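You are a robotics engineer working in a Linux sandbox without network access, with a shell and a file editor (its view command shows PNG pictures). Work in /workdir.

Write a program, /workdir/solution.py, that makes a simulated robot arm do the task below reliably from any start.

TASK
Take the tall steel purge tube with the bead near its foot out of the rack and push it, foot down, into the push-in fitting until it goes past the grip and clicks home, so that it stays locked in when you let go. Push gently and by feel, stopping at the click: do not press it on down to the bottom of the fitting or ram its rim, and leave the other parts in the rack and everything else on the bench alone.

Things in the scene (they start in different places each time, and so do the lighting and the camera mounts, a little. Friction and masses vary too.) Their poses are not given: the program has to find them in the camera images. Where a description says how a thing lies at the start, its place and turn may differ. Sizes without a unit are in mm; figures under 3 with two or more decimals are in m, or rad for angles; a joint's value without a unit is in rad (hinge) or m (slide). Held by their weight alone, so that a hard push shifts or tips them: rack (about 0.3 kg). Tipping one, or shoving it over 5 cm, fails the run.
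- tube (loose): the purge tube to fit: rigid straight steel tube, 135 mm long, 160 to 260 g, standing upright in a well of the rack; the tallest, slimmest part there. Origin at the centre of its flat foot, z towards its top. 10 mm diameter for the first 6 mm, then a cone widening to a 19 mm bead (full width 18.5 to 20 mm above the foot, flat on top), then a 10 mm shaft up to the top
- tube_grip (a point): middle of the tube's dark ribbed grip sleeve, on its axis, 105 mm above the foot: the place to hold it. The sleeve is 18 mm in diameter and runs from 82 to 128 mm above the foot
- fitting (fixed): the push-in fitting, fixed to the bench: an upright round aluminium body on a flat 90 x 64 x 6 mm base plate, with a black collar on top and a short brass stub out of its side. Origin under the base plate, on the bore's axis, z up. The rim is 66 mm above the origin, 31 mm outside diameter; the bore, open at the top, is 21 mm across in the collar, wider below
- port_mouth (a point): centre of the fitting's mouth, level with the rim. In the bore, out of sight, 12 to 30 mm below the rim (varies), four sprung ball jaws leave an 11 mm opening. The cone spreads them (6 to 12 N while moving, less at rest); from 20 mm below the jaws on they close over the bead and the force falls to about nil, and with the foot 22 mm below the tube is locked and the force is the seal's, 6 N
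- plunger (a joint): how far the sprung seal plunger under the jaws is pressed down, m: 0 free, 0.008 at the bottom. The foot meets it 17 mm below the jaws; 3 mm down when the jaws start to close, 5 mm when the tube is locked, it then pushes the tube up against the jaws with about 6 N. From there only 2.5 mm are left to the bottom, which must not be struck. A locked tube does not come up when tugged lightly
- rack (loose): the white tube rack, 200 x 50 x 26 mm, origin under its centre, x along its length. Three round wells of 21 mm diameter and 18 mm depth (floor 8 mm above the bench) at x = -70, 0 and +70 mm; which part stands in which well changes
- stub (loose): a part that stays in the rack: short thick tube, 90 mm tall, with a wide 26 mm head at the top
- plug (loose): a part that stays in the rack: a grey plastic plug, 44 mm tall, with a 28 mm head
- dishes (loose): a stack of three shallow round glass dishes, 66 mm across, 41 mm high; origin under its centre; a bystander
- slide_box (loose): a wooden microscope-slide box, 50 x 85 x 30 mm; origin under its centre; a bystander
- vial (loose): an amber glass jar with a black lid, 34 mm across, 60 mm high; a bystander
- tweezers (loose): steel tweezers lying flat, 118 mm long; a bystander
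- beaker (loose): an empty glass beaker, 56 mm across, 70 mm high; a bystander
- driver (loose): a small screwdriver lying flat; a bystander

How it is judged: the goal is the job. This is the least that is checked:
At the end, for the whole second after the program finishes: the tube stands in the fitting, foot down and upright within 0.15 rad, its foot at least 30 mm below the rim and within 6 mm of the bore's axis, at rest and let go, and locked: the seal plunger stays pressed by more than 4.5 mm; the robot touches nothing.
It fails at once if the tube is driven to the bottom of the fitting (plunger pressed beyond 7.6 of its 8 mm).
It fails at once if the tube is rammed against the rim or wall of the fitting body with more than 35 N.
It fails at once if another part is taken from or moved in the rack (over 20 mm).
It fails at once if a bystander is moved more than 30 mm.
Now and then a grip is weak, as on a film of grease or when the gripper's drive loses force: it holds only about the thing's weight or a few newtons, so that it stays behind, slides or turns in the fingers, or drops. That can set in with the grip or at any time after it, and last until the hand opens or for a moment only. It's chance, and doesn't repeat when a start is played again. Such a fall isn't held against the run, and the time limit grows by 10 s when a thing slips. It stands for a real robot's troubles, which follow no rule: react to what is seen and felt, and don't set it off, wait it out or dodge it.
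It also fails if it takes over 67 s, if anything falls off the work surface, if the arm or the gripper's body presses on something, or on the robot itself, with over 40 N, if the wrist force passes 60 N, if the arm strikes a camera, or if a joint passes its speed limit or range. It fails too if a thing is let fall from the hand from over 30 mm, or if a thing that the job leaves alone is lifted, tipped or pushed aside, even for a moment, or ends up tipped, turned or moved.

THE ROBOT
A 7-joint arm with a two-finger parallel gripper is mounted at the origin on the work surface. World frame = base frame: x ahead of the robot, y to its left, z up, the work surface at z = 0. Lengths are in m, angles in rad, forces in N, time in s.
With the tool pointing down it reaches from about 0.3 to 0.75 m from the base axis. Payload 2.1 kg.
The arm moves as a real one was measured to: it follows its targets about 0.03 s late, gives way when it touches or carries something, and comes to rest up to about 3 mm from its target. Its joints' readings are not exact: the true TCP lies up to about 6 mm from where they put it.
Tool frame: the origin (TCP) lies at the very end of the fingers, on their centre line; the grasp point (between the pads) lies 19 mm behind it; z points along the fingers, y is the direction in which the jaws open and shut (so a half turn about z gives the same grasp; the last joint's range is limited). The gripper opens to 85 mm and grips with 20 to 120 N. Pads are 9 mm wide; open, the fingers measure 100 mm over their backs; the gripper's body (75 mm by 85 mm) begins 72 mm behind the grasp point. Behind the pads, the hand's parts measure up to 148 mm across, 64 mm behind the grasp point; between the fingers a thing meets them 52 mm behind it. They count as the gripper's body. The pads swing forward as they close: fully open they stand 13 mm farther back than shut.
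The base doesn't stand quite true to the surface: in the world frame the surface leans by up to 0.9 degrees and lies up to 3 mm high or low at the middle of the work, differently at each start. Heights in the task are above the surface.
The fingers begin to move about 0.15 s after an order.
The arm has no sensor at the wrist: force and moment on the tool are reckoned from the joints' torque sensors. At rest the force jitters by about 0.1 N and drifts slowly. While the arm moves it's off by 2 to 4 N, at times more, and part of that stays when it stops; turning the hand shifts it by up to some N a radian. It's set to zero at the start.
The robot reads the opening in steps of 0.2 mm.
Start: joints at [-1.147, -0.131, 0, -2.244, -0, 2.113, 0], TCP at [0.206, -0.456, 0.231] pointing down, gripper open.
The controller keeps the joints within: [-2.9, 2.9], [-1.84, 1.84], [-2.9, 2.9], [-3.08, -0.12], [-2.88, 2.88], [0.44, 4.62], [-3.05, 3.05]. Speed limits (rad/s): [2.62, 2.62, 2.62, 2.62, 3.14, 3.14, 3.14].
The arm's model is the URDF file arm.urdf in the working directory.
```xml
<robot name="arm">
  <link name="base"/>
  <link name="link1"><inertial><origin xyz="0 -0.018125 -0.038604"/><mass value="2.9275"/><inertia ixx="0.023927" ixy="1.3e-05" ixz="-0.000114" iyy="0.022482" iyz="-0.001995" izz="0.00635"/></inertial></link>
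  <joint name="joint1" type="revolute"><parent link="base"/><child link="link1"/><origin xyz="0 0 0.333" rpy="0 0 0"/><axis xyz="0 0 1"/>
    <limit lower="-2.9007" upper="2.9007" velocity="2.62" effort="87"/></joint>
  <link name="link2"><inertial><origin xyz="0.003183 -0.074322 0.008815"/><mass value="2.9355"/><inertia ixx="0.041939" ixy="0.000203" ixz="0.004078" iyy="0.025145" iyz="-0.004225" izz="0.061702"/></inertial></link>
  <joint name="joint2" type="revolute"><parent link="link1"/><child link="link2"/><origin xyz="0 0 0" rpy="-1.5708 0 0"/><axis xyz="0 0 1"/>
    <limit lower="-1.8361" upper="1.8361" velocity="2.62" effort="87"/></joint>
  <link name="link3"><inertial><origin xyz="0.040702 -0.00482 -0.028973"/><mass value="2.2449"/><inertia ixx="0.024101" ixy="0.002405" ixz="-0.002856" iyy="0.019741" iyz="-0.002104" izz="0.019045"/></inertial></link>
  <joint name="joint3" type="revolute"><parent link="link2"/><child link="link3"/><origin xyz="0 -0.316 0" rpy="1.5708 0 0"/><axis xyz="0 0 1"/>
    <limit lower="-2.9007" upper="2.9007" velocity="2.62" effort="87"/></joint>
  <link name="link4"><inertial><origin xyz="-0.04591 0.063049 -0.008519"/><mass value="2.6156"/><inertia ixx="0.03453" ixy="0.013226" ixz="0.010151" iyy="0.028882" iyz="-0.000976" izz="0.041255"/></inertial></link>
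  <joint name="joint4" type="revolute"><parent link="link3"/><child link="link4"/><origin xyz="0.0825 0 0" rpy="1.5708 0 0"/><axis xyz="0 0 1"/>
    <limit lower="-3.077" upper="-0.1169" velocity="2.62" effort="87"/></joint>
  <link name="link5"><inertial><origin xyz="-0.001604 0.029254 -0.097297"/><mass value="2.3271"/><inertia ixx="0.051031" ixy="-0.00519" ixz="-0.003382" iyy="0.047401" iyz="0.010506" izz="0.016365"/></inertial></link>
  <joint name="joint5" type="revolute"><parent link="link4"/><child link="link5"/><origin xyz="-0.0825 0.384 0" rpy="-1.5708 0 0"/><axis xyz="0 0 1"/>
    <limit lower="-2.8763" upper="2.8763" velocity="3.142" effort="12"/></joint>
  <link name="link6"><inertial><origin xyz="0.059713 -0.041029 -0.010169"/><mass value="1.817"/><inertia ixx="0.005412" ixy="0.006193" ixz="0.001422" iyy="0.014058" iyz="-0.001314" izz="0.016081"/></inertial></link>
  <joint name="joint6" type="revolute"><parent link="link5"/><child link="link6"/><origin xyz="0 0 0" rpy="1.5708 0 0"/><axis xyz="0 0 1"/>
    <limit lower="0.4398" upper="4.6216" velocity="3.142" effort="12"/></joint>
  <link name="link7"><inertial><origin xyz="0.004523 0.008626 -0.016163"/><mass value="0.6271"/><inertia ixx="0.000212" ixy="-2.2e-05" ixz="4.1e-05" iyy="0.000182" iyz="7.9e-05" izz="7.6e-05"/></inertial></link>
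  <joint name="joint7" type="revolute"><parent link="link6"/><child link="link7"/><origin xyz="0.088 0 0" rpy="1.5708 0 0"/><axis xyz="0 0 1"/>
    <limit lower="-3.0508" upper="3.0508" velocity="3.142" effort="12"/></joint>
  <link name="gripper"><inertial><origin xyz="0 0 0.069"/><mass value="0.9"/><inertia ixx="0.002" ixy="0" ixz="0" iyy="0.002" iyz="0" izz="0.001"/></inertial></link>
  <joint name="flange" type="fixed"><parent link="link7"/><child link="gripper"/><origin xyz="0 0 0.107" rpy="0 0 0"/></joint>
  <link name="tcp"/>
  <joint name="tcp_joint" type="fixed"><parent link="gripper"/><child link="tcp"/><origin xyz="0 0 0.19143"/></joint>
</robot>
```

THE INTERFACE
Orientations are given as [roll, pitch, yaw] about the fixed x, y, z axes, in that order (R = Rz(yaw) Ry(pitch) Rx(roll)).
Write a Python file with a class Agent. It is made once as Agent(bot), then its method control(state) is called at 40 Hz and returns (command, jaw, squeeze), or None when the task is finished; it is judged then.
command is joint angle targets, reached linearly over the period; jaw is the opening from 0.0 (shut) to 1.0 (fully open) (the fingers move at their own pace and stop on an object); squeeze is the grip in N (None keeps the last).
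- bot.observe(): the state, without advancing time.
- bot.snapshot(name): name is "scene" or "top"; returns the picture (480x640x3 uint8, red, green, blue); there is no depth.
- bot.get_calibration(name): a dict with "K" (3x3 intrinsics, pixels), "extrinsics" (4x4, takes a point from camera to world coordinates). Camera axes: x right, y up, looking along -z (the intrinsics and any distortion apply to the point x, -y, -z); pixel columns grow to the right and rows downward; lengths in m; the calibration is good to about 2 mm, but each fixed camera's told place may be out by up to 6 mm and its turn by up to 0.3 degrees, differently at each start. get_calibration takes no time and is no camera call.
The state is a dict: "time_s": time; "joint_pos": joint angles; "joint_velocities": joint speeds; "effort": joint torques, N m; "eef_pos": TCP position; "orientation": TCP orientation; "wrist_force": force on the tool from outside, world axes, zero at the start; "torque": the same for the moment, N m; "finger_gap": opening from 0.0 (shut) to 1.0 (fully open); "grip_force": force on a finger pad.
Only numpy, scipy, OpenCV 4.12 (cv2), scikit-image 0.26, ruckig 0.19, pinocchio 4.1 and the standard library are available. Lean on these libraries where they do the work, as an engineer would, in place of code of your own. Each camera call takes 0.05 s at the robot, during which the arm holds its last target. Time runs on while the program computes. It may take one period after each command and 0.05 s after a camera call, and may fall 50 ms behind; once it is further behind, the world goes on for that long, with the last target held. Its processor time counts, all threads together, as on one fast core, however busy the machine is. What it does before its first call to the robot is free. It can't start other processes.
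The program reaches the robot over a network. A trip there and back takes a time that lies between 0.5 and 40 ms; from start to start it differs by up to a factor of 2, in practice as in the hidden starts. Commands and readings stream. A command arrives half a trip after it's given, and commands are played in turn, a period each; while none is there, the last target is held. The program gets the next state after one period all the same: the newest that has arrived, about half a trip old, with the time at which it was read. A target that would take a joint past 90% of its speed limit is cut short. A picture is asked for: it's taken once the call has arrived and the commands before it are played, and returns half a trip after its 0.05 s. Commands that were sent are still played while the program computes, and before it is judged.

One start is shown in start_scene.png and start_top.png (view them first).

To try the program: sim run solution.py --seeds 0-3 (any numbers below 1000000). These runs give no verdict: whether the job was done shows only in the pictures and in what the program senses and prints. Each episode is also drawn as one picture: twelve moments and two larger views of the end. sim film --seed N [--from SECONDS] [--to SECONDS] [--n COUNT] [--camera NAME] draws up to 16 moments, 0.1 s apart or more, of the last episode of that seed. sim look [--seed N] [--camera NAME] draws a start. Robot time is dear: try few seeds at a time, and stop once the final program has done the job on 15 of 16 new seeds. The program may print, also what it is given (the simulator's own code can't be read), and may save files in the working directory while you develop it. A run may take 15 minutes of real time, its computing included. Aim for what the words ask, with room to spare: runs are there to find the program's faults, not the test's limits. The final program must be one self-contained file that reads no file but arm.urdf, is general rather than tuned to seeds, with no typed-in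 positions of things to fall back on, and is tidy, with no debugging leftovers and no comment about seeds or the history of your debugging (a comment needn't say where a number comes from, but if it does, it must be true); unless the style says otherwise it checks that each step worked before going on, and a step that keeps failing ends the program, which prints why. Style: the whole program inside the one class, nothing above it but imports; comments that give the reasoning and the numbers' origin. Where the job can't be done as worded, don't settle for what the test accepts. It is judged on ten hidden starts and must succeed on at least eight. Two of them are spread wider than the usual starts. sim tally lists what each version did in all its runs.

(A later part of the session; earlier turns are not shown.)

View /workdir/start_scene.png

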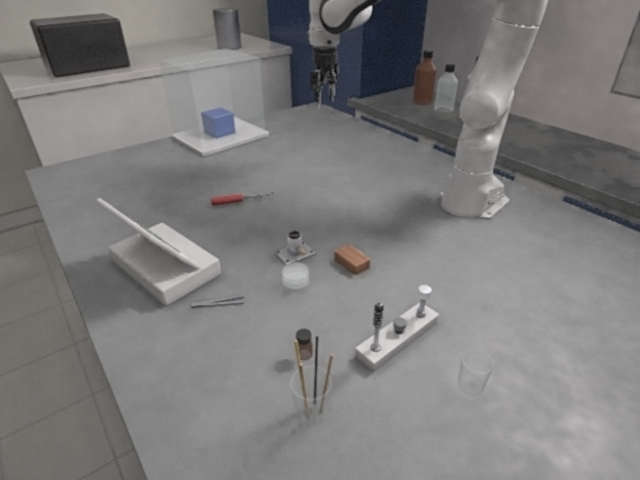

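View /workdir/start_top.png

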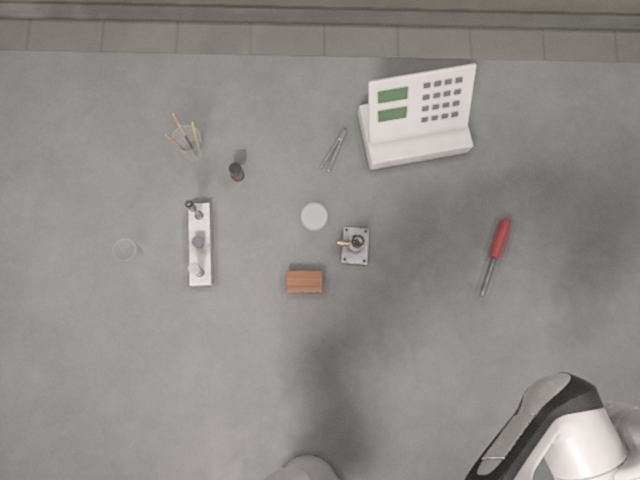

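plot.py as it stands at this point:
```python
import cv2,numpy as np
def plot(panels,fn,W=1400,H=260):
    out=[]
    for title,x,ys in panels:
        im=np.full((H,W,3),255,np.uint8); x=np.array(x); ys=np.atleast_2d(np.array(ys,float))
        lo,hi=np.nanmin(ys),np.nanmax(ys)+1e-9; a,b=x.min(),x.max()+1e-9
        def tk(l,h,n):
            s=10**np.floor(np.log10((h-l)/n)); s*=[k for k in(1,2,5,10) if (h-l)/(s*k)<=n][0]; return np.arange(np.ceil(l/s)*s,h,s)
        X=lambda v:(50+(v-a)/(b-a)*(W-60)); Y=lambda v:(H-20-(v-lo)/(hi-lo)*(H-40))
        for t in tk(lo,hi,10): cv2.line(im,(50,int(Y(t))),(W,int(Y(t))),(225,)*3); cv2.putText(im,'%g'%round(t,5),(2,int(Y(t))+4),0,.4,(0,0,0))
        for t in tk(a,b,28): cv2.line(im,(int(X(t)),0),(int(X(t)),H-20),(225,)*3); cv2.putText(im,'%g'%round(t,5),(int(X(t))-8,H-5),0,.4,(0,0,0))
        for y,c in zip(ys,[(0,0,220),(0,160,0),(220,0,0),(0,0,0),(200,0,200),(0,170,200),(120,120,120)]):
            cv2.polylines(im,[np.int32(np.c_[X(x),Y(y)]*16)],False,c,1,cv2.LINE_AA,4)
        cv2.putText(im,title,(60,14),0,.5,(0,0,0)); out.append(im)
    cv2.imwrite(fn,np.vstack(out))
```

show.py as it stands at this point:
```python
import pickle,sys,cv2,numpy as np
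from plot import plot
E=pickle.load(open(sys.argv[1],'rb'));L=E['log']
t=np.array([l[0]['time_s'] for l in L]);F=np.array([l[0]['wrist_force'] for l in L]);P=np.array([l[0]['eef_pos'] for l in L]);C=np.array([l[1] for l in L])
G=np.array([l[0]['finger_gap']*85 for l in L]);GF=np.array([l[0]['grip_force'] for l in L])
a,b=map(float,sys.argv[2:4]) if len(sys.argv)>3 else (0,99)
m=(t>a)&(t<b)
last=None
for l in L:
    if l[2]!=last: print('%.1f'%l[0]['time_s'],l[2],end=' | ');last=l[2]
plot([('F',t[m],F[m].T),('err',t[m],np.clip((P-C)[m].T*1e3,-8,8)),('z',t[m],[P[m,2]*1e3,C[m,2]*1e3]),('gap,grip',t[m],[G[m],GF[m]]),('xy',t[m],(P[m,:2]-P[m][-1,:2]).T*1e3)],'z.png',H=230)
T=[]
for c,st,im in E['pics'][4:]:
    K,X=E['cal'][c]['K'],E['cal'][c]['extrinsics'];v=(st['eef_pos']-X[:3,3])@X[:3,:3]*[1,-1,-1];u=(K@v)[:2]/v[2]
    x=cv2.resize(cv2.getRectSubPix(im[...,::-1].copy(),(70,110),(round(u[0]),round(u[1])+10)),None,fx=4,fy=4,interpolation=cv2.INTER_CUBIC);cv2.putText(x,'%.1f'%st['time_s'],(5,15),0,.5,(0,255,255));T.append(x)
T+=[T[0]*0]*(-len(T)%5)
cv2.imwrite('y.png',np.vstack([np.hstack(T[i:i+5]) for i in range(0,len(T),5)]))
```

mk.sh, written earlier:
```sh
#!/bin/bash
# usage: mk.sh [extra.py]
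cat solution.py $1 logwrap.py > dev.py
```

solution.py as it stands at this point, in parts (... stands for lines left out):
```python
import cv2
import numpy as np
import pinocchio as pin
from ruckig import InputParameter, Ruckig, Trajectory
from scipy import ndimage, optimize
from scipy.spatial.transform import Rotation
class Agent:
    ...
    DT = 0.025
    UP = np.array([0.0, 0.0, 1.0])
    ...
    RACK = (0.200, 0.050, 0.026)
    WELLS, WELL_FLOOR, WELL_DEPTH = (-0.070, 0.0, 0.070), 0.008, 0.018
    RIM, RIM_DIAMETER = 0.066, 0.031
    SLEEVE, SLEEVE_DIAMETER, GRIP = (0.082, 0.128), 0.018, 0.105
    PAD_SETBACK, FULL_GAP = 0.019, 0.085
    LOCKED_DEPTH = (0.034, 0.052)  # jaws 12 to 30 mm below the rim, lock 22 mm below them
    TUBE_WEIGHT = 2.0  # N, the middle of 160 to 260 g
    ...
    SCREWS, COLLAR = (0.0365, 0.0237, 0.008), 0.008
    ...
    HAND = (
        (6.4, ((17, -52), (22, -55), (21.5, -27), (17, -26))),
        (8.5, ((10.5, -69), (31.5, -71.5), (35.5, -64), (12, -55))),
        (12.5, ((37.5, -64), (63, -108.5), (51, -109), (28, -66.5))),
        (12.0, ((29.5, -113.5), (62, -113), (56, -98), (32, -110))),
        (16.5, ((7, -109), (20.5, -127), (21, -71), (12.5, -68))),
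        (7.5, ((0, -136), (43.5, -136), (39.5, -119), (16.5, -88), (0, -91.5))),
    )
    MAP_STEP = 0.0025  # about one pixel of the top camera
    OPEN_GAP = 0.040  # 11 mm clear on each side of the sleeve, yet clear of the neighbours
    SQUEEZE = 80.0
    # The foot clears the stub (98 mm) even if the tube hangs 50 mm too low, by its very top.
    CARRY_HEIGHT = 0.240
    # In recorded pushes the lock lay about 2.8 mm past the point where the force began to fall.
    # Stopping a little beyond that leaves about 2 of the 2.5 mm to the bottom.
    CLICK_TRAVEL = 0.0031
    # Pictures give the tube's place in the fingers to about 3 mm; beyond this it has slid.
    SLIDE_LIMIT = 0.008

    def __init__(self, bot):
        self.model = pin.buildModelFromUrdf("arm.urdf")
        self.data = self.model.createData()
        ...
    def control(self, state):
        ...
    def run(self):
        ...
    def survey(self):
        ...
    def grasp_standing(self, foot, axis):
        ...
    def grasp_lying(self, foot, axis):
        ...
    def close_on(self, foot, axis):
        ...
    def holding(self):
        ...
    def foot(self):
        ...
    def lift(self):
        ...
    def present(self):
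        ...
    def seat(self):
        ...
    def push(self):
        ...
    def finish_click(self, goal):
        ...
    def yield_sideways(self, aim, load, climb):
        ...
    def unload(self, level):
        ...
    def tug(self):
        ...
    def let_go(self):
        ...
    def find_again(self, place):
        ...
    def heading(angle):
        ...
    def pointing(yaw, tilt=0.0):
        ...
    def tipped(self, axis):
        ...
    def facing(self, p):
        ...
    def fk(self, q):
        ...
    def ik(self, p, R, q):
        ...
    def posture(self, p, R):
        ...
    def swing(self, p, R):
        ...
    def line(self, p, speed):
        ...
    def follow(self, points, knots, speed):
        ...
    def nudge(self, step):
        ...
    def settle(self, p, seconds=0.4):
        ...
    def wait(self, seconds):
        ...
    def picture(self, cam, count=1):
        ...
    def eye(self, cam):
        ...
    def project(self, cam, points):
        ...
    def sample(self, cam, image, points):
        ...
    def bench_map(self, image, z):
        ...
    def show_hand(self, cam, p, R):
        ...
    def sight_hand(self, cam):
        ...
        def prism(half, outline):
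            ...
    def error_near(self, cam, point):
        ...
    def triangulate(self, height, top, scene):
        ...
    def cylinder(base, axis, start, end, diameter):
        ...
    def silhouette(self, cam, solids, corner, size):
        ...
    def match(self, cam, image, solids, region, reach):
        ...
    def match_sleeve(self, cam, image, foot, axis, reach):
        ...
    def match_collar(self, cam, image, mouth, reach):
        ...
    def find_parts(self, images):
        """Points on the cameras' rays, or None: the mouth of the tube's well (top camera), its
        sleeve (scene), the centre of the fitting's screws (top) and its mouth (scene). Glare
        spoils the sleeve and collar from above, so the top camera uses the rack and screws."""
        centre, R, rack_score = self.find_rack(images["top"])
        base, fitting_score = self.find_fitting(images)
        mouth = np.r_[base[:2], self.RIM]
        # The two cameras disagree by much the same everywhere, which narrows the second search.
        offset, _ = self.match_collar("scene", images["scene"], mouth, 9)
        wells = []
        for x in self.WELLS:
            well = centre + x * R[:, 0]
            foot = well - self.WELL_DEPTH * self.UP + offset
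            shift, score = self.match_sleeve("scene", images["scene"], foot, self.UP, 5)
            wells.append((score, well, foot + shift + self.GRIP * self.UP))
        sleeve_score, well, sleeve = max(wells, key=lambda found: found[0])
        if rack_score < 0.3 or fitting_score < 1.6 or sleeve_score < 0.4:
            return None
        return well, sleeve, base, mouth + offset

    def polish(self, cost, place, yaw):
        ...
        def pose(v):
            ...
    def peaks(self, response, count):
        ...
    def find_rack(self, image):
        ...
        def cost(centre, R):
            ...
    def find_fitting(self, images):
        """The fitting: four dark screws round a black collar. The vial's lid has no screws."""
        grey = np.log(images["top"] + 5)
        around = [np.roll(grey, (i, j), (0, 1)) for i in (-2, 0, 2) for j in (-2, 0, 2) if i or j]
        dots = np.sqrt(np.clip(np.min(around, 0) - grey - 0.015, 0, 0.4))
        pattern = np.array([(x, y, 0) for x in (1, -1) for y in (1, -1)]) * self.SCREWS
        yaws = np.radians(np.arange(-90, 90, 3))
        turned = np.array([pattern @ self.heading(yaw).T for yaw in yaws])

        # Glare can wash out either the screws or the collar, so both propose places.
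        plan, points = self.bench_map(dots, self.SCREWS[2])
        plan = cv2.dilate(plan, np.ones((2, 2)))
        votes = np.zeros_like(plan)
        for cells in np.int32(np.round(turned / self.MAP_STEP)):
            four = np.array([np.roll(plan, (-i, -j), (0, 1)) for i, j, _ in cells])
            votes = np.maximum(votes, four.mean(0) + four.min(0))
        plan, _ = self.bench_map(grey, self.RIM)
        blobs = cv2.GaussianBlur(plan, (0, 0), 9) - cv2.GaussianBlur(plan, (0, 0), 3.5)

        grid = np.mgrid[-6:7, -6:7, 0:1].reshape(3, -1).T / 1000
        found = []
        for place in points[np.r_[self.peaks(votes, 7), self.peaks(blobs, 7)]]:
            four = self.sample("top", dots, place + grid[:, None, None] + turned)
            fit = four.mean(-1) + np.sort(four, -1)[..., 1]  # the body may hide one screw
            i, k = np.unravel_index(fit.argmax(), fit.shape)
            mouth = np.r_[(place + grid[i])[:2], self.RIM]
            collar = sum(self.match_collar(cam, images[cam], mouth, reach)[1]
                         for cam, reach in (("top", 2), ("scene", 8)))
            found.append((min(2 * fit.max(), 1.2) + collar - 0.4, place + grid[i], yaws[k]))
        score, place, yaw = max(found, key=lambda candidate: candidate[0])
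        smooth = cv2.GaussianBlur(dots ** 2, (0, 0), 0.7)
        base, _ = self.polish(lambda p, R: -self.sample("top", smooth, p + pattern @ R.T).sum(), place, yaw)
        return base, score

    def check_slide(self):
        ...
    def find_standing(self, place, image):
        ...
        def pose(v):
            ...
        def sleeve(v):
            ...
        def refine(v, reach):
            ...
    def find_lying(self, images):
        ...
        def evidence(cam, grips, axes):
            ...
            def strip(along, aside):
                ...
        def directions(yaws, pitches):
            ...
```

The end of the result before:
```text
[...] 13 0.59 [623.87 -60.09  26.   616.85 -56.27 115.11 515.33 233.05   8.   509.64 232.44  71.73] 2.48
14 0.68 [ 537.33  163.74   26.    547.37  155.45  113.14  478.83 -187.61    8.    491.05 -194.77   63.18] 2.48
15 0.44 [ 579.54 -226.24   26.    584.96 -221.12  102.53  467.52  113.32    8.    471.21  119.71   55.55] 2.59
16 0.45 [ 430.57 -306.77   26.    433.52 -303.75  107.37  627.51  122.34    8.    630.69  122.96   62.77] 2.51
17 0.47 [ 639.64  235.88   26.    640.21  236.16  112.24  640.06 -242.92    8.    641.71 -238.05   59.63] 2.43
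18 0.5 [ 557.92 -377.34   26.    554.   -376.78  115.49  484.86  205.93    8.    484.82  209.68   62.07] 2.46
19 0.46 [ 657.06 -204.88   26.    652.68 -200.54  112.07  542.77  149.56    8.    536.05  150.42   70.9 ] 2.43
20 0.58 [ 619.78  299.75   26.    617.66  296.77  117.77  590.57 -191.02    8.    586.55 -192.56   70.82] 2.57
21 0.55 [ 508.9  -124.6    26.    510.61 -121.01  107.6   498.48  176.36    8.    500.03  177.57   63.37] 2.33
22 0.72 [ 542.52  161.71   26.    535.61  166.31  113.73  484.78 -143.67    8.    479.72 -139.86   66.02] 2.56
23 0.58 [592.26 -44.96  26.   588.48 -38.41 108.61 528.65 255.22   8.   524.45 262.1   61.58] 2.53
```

```bash
cd /workdir; sed -i 's/ + collar - 0.4, place/ + collar, place/; s/fitting_score < 1.6/fitting_score < 2.0/' solution.py
cat > summ.py <<'E'
import pickle,sys,numpy as np,cv2,glob
from solution import Agent
np.set_printoptions(precision=1,suppress=True,linewidth=200)
fs=sorted(glob.glob('logs/*'))[-int(sys.argv[1]):]
from plot import plot
pan=[]
for f in fs:
    E=pickle.load(open(f,'rb'));L=E['log']
    class B:
        def get_calibration(s,c): return E['cal'][c]
    A=Agent(B())
    t=np.array([l[0]['time_s'] for l in L]);F=np.array([l[0]['wrist_force'] for l in L]);P=np.array([l[0]['eef_pos'] for l in L])*1e3;tag=[l[2] for l in L]
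    top=[np.float32(p[2].max(2)) for p in E['pics'] if p[0]=='top'];sc=[np.float32(p[2].max(2)) for p in E['pics'] if p[0]=='scene']
    c,R,_=A.find_rack(top[0]);mv=[]
    for x in(-.09,.09):
        u=A.project('scene',c+x*R[:,0]);a,b=[cv2.getRectSubPix(i,(32,28),tuple(u)) for i in(sc[0],sc[-1])]
        try: mv.append(np.linalg.norm(cv2.findTransformECC(a,b,np.eye(2,3,dtype='f'),cv2.MOTION_TRANSLATION)[1][:,2])*2.4)
        except Exception: mv.append(-1)
    i=[k for k,g in enumerate(tag) if 'push' in g]
    s=f'{f} t={t[-1]:.1f} rackmove={np.array(mv)}'
    fc=[k for k in i if 'finish' in tag[k]];tg=[k for k,g in enumerate(tag) if 'tug' in g]
    if fc and tg:
        k0=fc[0];tare=F[i[8:14]].mean(0);G=F-tare;kp=i[0]+G[i[0]:k0,2].argmax();kt=[k for k in tg if k>k0]
        if kt:
          kt=kt[G[kt,2].argmin()]
          s+=' r=%.2f peak %.1f N; past peak: deepest %.2f rest %.2f tug %.2f; seal %.1f; side max %.1f; xy moved %s; depth %.1f'%(np.hypot(*P[k0,:2])/1e3,G[kp,2],P[kp,2]-P[fc,2].min(),P[kp,2]-P[fc[-1],2],P[kp,2]-P[kt,2],G[fc[-1],2],np.linalg.norm(G[i,:2],axis=1).max(),P[k0,:2]-P[i[0],:2],E['mouth'][2]*1e3+86-P[kt,2])
    print(s)
    if i: j=np.arange(i[0],max(i+tg));pan.append((f,P[i[0],2]-P[j,2],(F[j]-F[i[8:14]].mean(0)).T))
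plot(pan,'x.png',H=max(170,600//len(pan)))
E
./mk.sh; sim run dev.py --seeds 2-7; python summ.py 6
```

View /workdir/x.png

```text
seed 2: ran (28.67 s, 0.42 s of it while the program computed)
  peaks (forces smoothed over 0.04 s; joint_speed as a share of its limit): {'wrist_N': 8.58, 'joint_speed': 0.45}
  printed:
    /workdir/logs/16207760207.pkl
    The tube is locked in the fitting.
seed 3: ran (30.6 s, 0.4 s of it while the program computed)
  peaks (forces smoothed over 0.04 s; joint_speed as a share of its limit): {'wrist_N': 6.57, 'joint_speed': 0.45}
  printed:
    /workdir/logs/16207709414.pkl
    The tube is locked in the fitting.
seed 4: ran (30.7 s, 0.42 s of it while the program computed)
  peaks (forces smoothed over 0.04 s; joint_speed as a share of its limit): {'wrist_N': 6.63, 'joint_speed': 0.45}
  printed:
    /workdir/logs/16207826389.pkl
    The tube is locked in the fitting.
seed 5: ran (28.07 s, 0.64 s of it while the program computed)
  peaks (forces smoothed over 0.04 s; joint_speed as a share of its limit): {'wrist_N': 6.01, 'joint_speed': 0.46}
  printed:
    /workdir/logs/16207979273.pkl
    The tube is locked in the fitting.
seed 6: ran (30.73 s, 0.42 s of it while the program computed)
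  peaks (forces smoothed over 0.04 s; joint_speed as a share of its limit): {'wrist_N': 8.51, 'joint_speed': 0.47}
  printed:
    /workdir/logs/16260565795.pkl
    The tube is locked in the fitting.
seed 7: ran (27.74 s, 0.36 s of it while the program computed)
  peaks (forces smoothed over 0.04 s; joint_speed as a share of its limit): {'wrist_N': 5.99, 'joint_speed': 0.45}
  printed:
    /workdir/logs/16260554709.pkl
    The tube is locked in the fitting.
seed 2 drawn, picture: /workdir/pics/film_38_2.png
seed 3 drawn, picture: /workdir/pics/film_38_3.png
seed 4 drawn, picture: /workdir/pics/film_38_4.png
seed 5 drawn, picture: /workdir/pics/film_38_5.png
seed 6 drawn, picture: /workdir/pics/film_38_6.png
seed 7 drawn, picture: /workdir/pics/film_38_7.png
6 run
logs/16207709414.pkl t=29.3 rackmove=[2.5 0. ] r=0.54 peak 8.8 N; past peak: deepest 3.40 rest 3.39 tug 3.05; seal 3.5; side max 2.5; xy moved [0. 0.]; depth 48.3
logs/16207760207.pkl t=27.3 rackmove=[0.2 0.4] r=0.67 peak 10.0 N; past peak: deepest 3.47 rest 3.37 tug 2.82; seal 5.8; side max 2.6; xy moved [ 0.4 -0.4]; depth 34.9
logs/16207826389.pkl t=29.4 rackmove=[0.1 0.4] r=0.69 peak 8.5 N; past peak: deepest 3.75 rest 3.74 tug 3.17; seal 5.1; side max 3.2; xy moved [0.9 0.3]; depth 40.5
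logs/16207979273.pkl t=26.8 rackmove=[-1.   0.9] r=0.70 peak 7.3 N; past peak: deepest 3.43 rest 3.41 tug 2.98; seal 3.3; side max 1.6; xy moved [0. 0.]; depth 36.7
logs/16260554709.pkl t=26.4 rackmove=[0.4 0.3] r=0.55 peak 7.7 N; past peak: deepest 3.74 rest 3.70 tug 3.37; seal 2.6; side max 1.9; xy moved [-0. -0.]; depth 41.8
logs/16260565795.pkl t=29.4 rackmove=[0.2 0.7] r=0.68 peak 9.2 N; past peak: deepest 3.44 rest 3.40 tug 2.77; seal 6.6; side max 1.8; xy moved [-0.  0.]; depth 49.9
```

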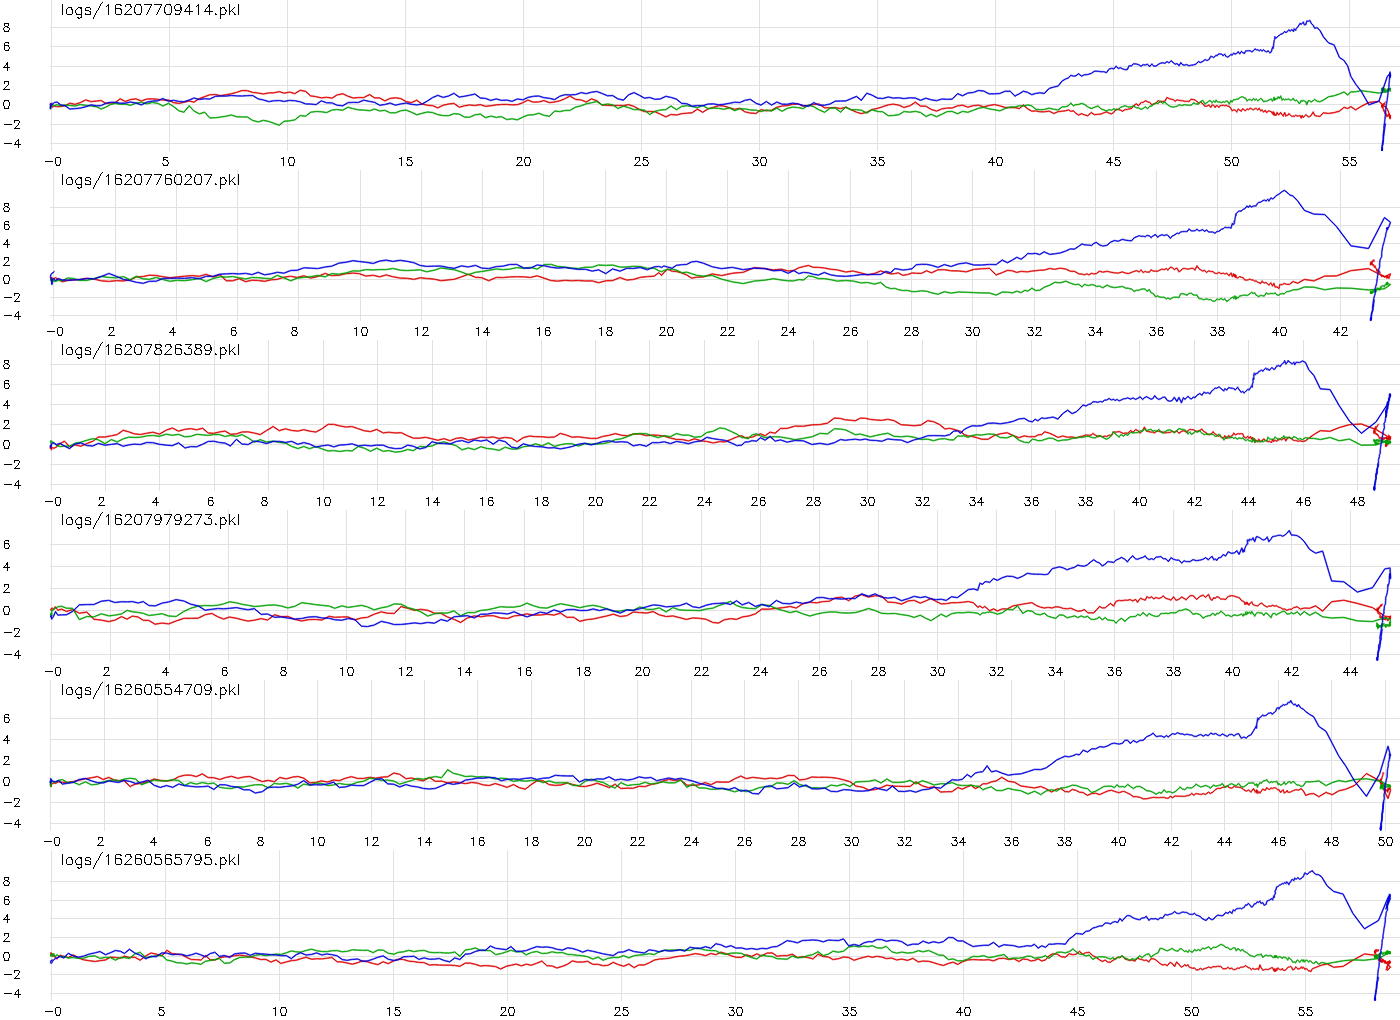

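```bash
cd /workdir; sed -i 's/CLICK_TRAVEL = 0.0031/CLICK_TRAVEL = 0.0037/' solution.py
cat > fault.tpl <<'E'

_A0=Agent
class Agent(_A0):
    MODE='@@'; fs=0; n=0
    def where(s):
        g=s.job; names=[]
        while g is not None and hasattr(g,'gi_code'): names.append(g.gi_code.co_name); g=g.gi_yieldfrom
        return names
    def find_again(s,p):
        r=yield from super().find_again(p); print('  found',r[0],(r[1]*1e3).round(1),r[2].round(3),'t',s.t); return r
    def push(s):
        r=yield from super().push(); print('  push',r,'depth %.1f'%((s.mouth[2]-s.foot()[2])*1e3),'t',s.t); return r
    def tug(s):
        r=yield from super().tug(); print('  tug',r,'t',s.t); return r
    def present(s):
        yield from super().present()
        if s.MODE=='aim' and not s.fs:
            s.fs=2; s.mouth=s.mouth+[.006,-.006,0]; yield from s.settle(s.pos+[.006,-.006,0],.6)
    def control(s,st):
        s.t=round(st['time_s'],1)
        r=super().control(st)
        if r is None: return r
        q,j,f=r; w=s.where(); M=s.MODE
        if s.fs==0:
            if M=='stay' and 'lift' in w: s.fs=1
            if M.startswith('drop') and 'present' in w:
                s.n+=1
                if s.n>int(M[4:]): s.fs=1;s.n=0
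            if M=='push' and 'push' in w and s.mouth[2]-s.foot()[2]>.012: s.fs=1
            if M=='tug' and 'tug' in w: s.fs=1
            if M=='lean' and 'close_on' in w: s.fs=1
        if s.fs==1:
            s.n+=1
            if M=='stay':
                j=.0185/.085
                if s.pos[2]>.15: s.fs=2
            elif M.startswith('drop'):
                j=.021/.085
                if s.n>20: s.fs=2
            elif M=='lean':
                p,R=s.fk(q); q=s.ik(p+R[:,1]*.035*np.sin(np.pi*min(s.n/36,1))**2,R,q); j=.04/.085 if s.n<34 else 0
                if s.n>36: s.fs=2
            else:
                if s.gap>0: s.fs=2
                else: j=.0179/.085 if s.pos[2]<.185 else 0
        return q,j,f
E
cat > fr.sh <<'E'
#!/bin/bash
sed "s/@@/$1/" fault.tpl > f.py; cat solution.py f.py logwrap.py > dev_$1.py; echo "== $1"; sim run dev_$1.py --seeds $2
E
chmod +x fr.sh; ./fr.sh stay 8; ./fr.sh drop30 9; ./fr.sh push 10; ./fr.sh aim 11
```

```text
== stay
seed 8: ran (37.98 s, 0.42 s of it while the program computed)
  peaks (forces smoothed over 0.04 s; joint_speed as a share of its limit): {'wrist_N': 6.15, 'joint_speed': 0.45}
  printed:
    /workdir/logs/16344475418.pkl
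    The tube is not held firmly; looking for it to grasp it again.
      found rack [477.2 273.7   6.4] [ 0.    -0.005  1.   ] t 13.8
      push click depth 48.0 t 33.3
      tug locked t 35.2
    The tube is locked in the fitting.
seed 8 drawn, picture: /workdir/pics/film_39_8.png
1 run
== drop30
seed 9: ran (28.99 s, 0.81 s of it while the program computed)
  peaks (forces smoothed over 0.04 s; joint_speed as a share of its limit): {'wrist_N': 7.36, 'joint_speed': 0.45}
  printed:
    /workdir/logs/16415085923.pkl
    The tube is not held firmly; looking for it to grasp it again.
      found bench [661.7 193.6  -7.9] [-0.358 -0.934  0.   ] t 20.0
    Giving up: there is no room for the fingers beside the fallen tube.
seed 9 drawn, picture: /workdir/pics/film_40_9.png
1 run
== push
seed 10: stopped at 33.02 s: the force at the wrist passed 60 N (33.02 s, 0.47 s of it while the program computed)
  peaks (forces smoothed over 0.04 s; joint_speed as a share of its limit): {'wrist_N': 60.56, 'joint_speed': 0.46}
  printed:
    /workdir/logs/16461772876.pkl
    The tube has slid -21 mm in the fingers.
      push no click depth 60.1 t 26.6
      tug free t 28.6
    The tube has slid -17 mm in the fingers.
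    The tube is not held firmly; looking for it to grasp it again.
      found fitting [ 672.2 -156.2    9.5] [-0.05   0.023  0.998] t 30.3
seed 10 drawn, picture: /workdir/pics/film_41_10.png
1 run
== aim
seed 11: ran (44.72 s, 0.38 s of it while the program computed)
  peaks (forces smoothed over 0.04 s; joint_speed as a share of its limit): {'wrist_N': 17.21, 'joint_speed': 0.46}
  printed:
    /workdir/logs/16524742302.pkl
      push rim depth 3.2 t 23.5
    The foot met the rim; trying beside it.
      push rim depth 3.0 t 25.7
    The foot met the rim; trying beside it.
      push rim depth 3.0 t 30.9
    The foot met the rim; trying beside it.
      push click depth 46.1 t 40.1
      tug locked t 41.9
    The tube is locked in the fitting.
seed 11 drawn, picture: /workdir/pics/film_42_11.png
1 run
```

View /workdir/pics/film_40_9.png

View /workdir/pics/film_41_10.png

```bash
cd /workdir; python show.py logs/16524742302.pkl 20 34; ls logs
```

View /workdir/z.png

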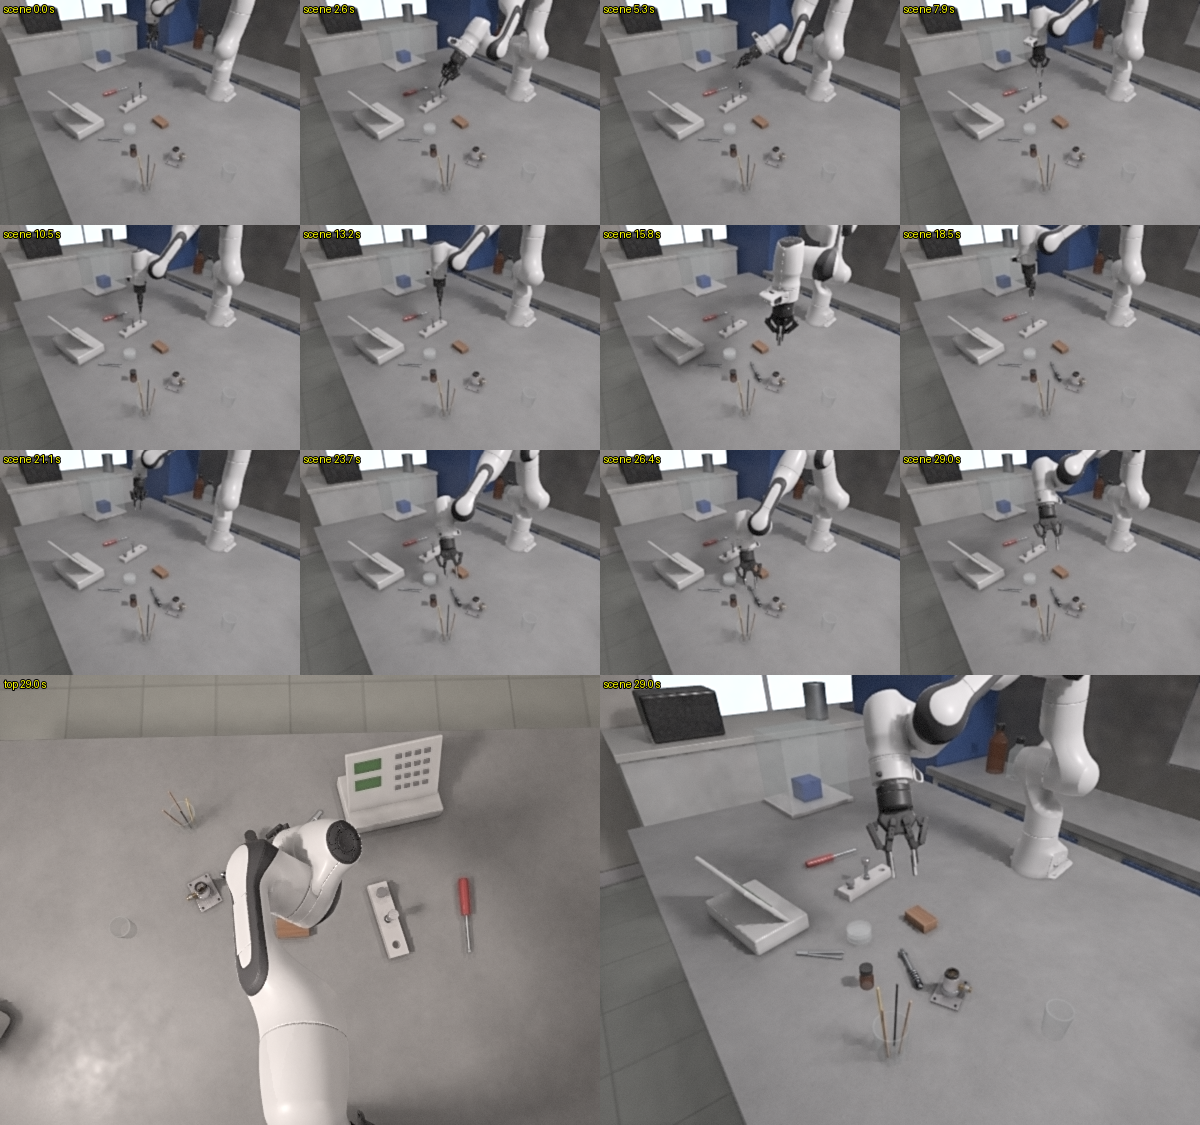

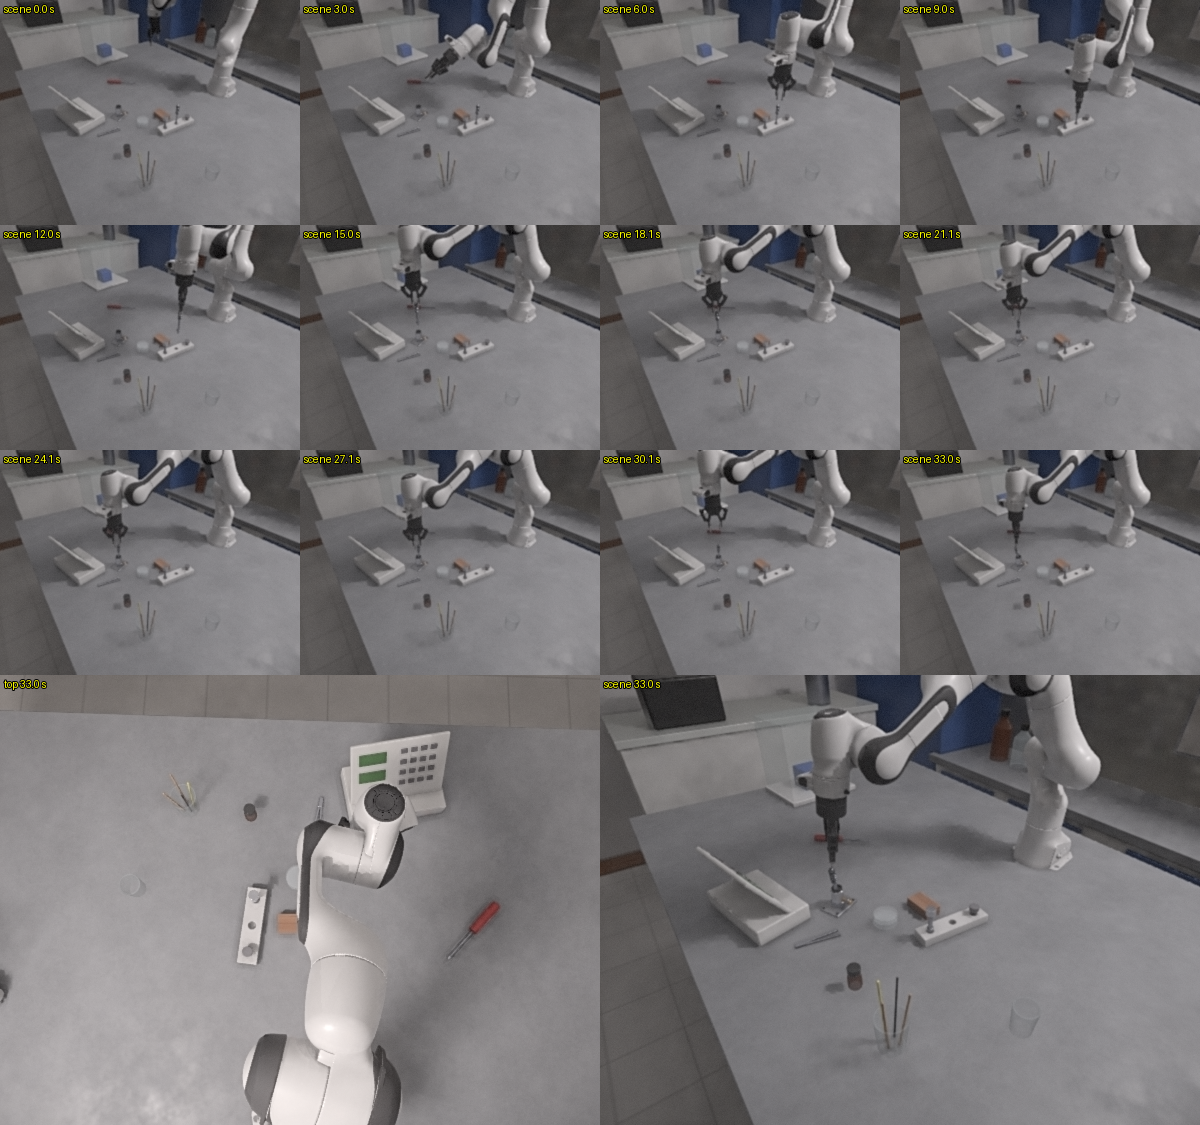

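```text
0.0 run/survey/show_hand/swing/follow | 2.5 run/survey/show_hand/sight_hand/wait | 2.8 run/survey/show_hand/swing/follow | 4.5 run/survey/show_hand/sight_hand/wait | 4.8 run/survey/show_hand/swing/follow | 6.8 run/survey/show_hand/sight_hand/wait | 7.1 run/grasp_standing/swing/follow | 8.7 run/grasp_standing/line/follow | 9.8 run/grasp_standing/settle/wait | 10.0 run/grasp_standing/settle | 10.4 run/grasp_standing/close_on | 10.9 run/grasp_standing/close_on/wait | 11.3 run/lift/line/follow | 13.2 run/lift/wait | 13.3 run/present/present/swing/follow | 15.6 run/present/present/sight_hand/wait | 15.8 run/present/present/line/follow | 17.1 run/present/present/settle/wait | 17.2 run/present/present/settle | 17.5 run/present/settle/wait | 17.6 run/present/settle | 18.2 run/seat/push/push | 22.6 run/seat/push/push/unload | 23.5 run/seat/settle/wait | 23.7 run/seat/settle | 24.0 run/seat/settle/wait | 24.1 run/seat/settle | 24.5 run/seat/push/push | 25.4 run/seat/push/push/unload | 25.7 run/seat/settle/wait | 25.9 run/seat/settle | 26.2 run/seat/settle/wait | 26.3 run/seat/settle | 26.7 run/seat/push/push | 30.0 run/seat/push/push/unload | 30.9 run/seat/settle/wait | 31.1 run/seat/settle | 31.4 run/seat/settle/wait | 31.5 run/seat/settle | 31.9 run/seat/push/push | 38.8 run/seat/push/push/finish_click/wait | 39.0 run/seat/push/push/finish_click | 40.0 run/seat/push/push/finish_click/wait | 40.1 run/seat/tug/tug | 41.4 run/seat/tug/tug/wait | 41.6 run/seat/tug/tug/unload | 41.9 run/let_go/wait | 42.4 run/let_go/line/follow | 43.4 run | 15601552772.pkl
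15601553342.pkl
15761026681.pkl
15761080099.pkl
16207709414.pkl
16207760207.pkl
16207826389.pkl
16207979273.pkl
16260554709.pkl
16260565795.pkl
16344475418.pkl
16415085923.pkl
16524742302.pkl
```

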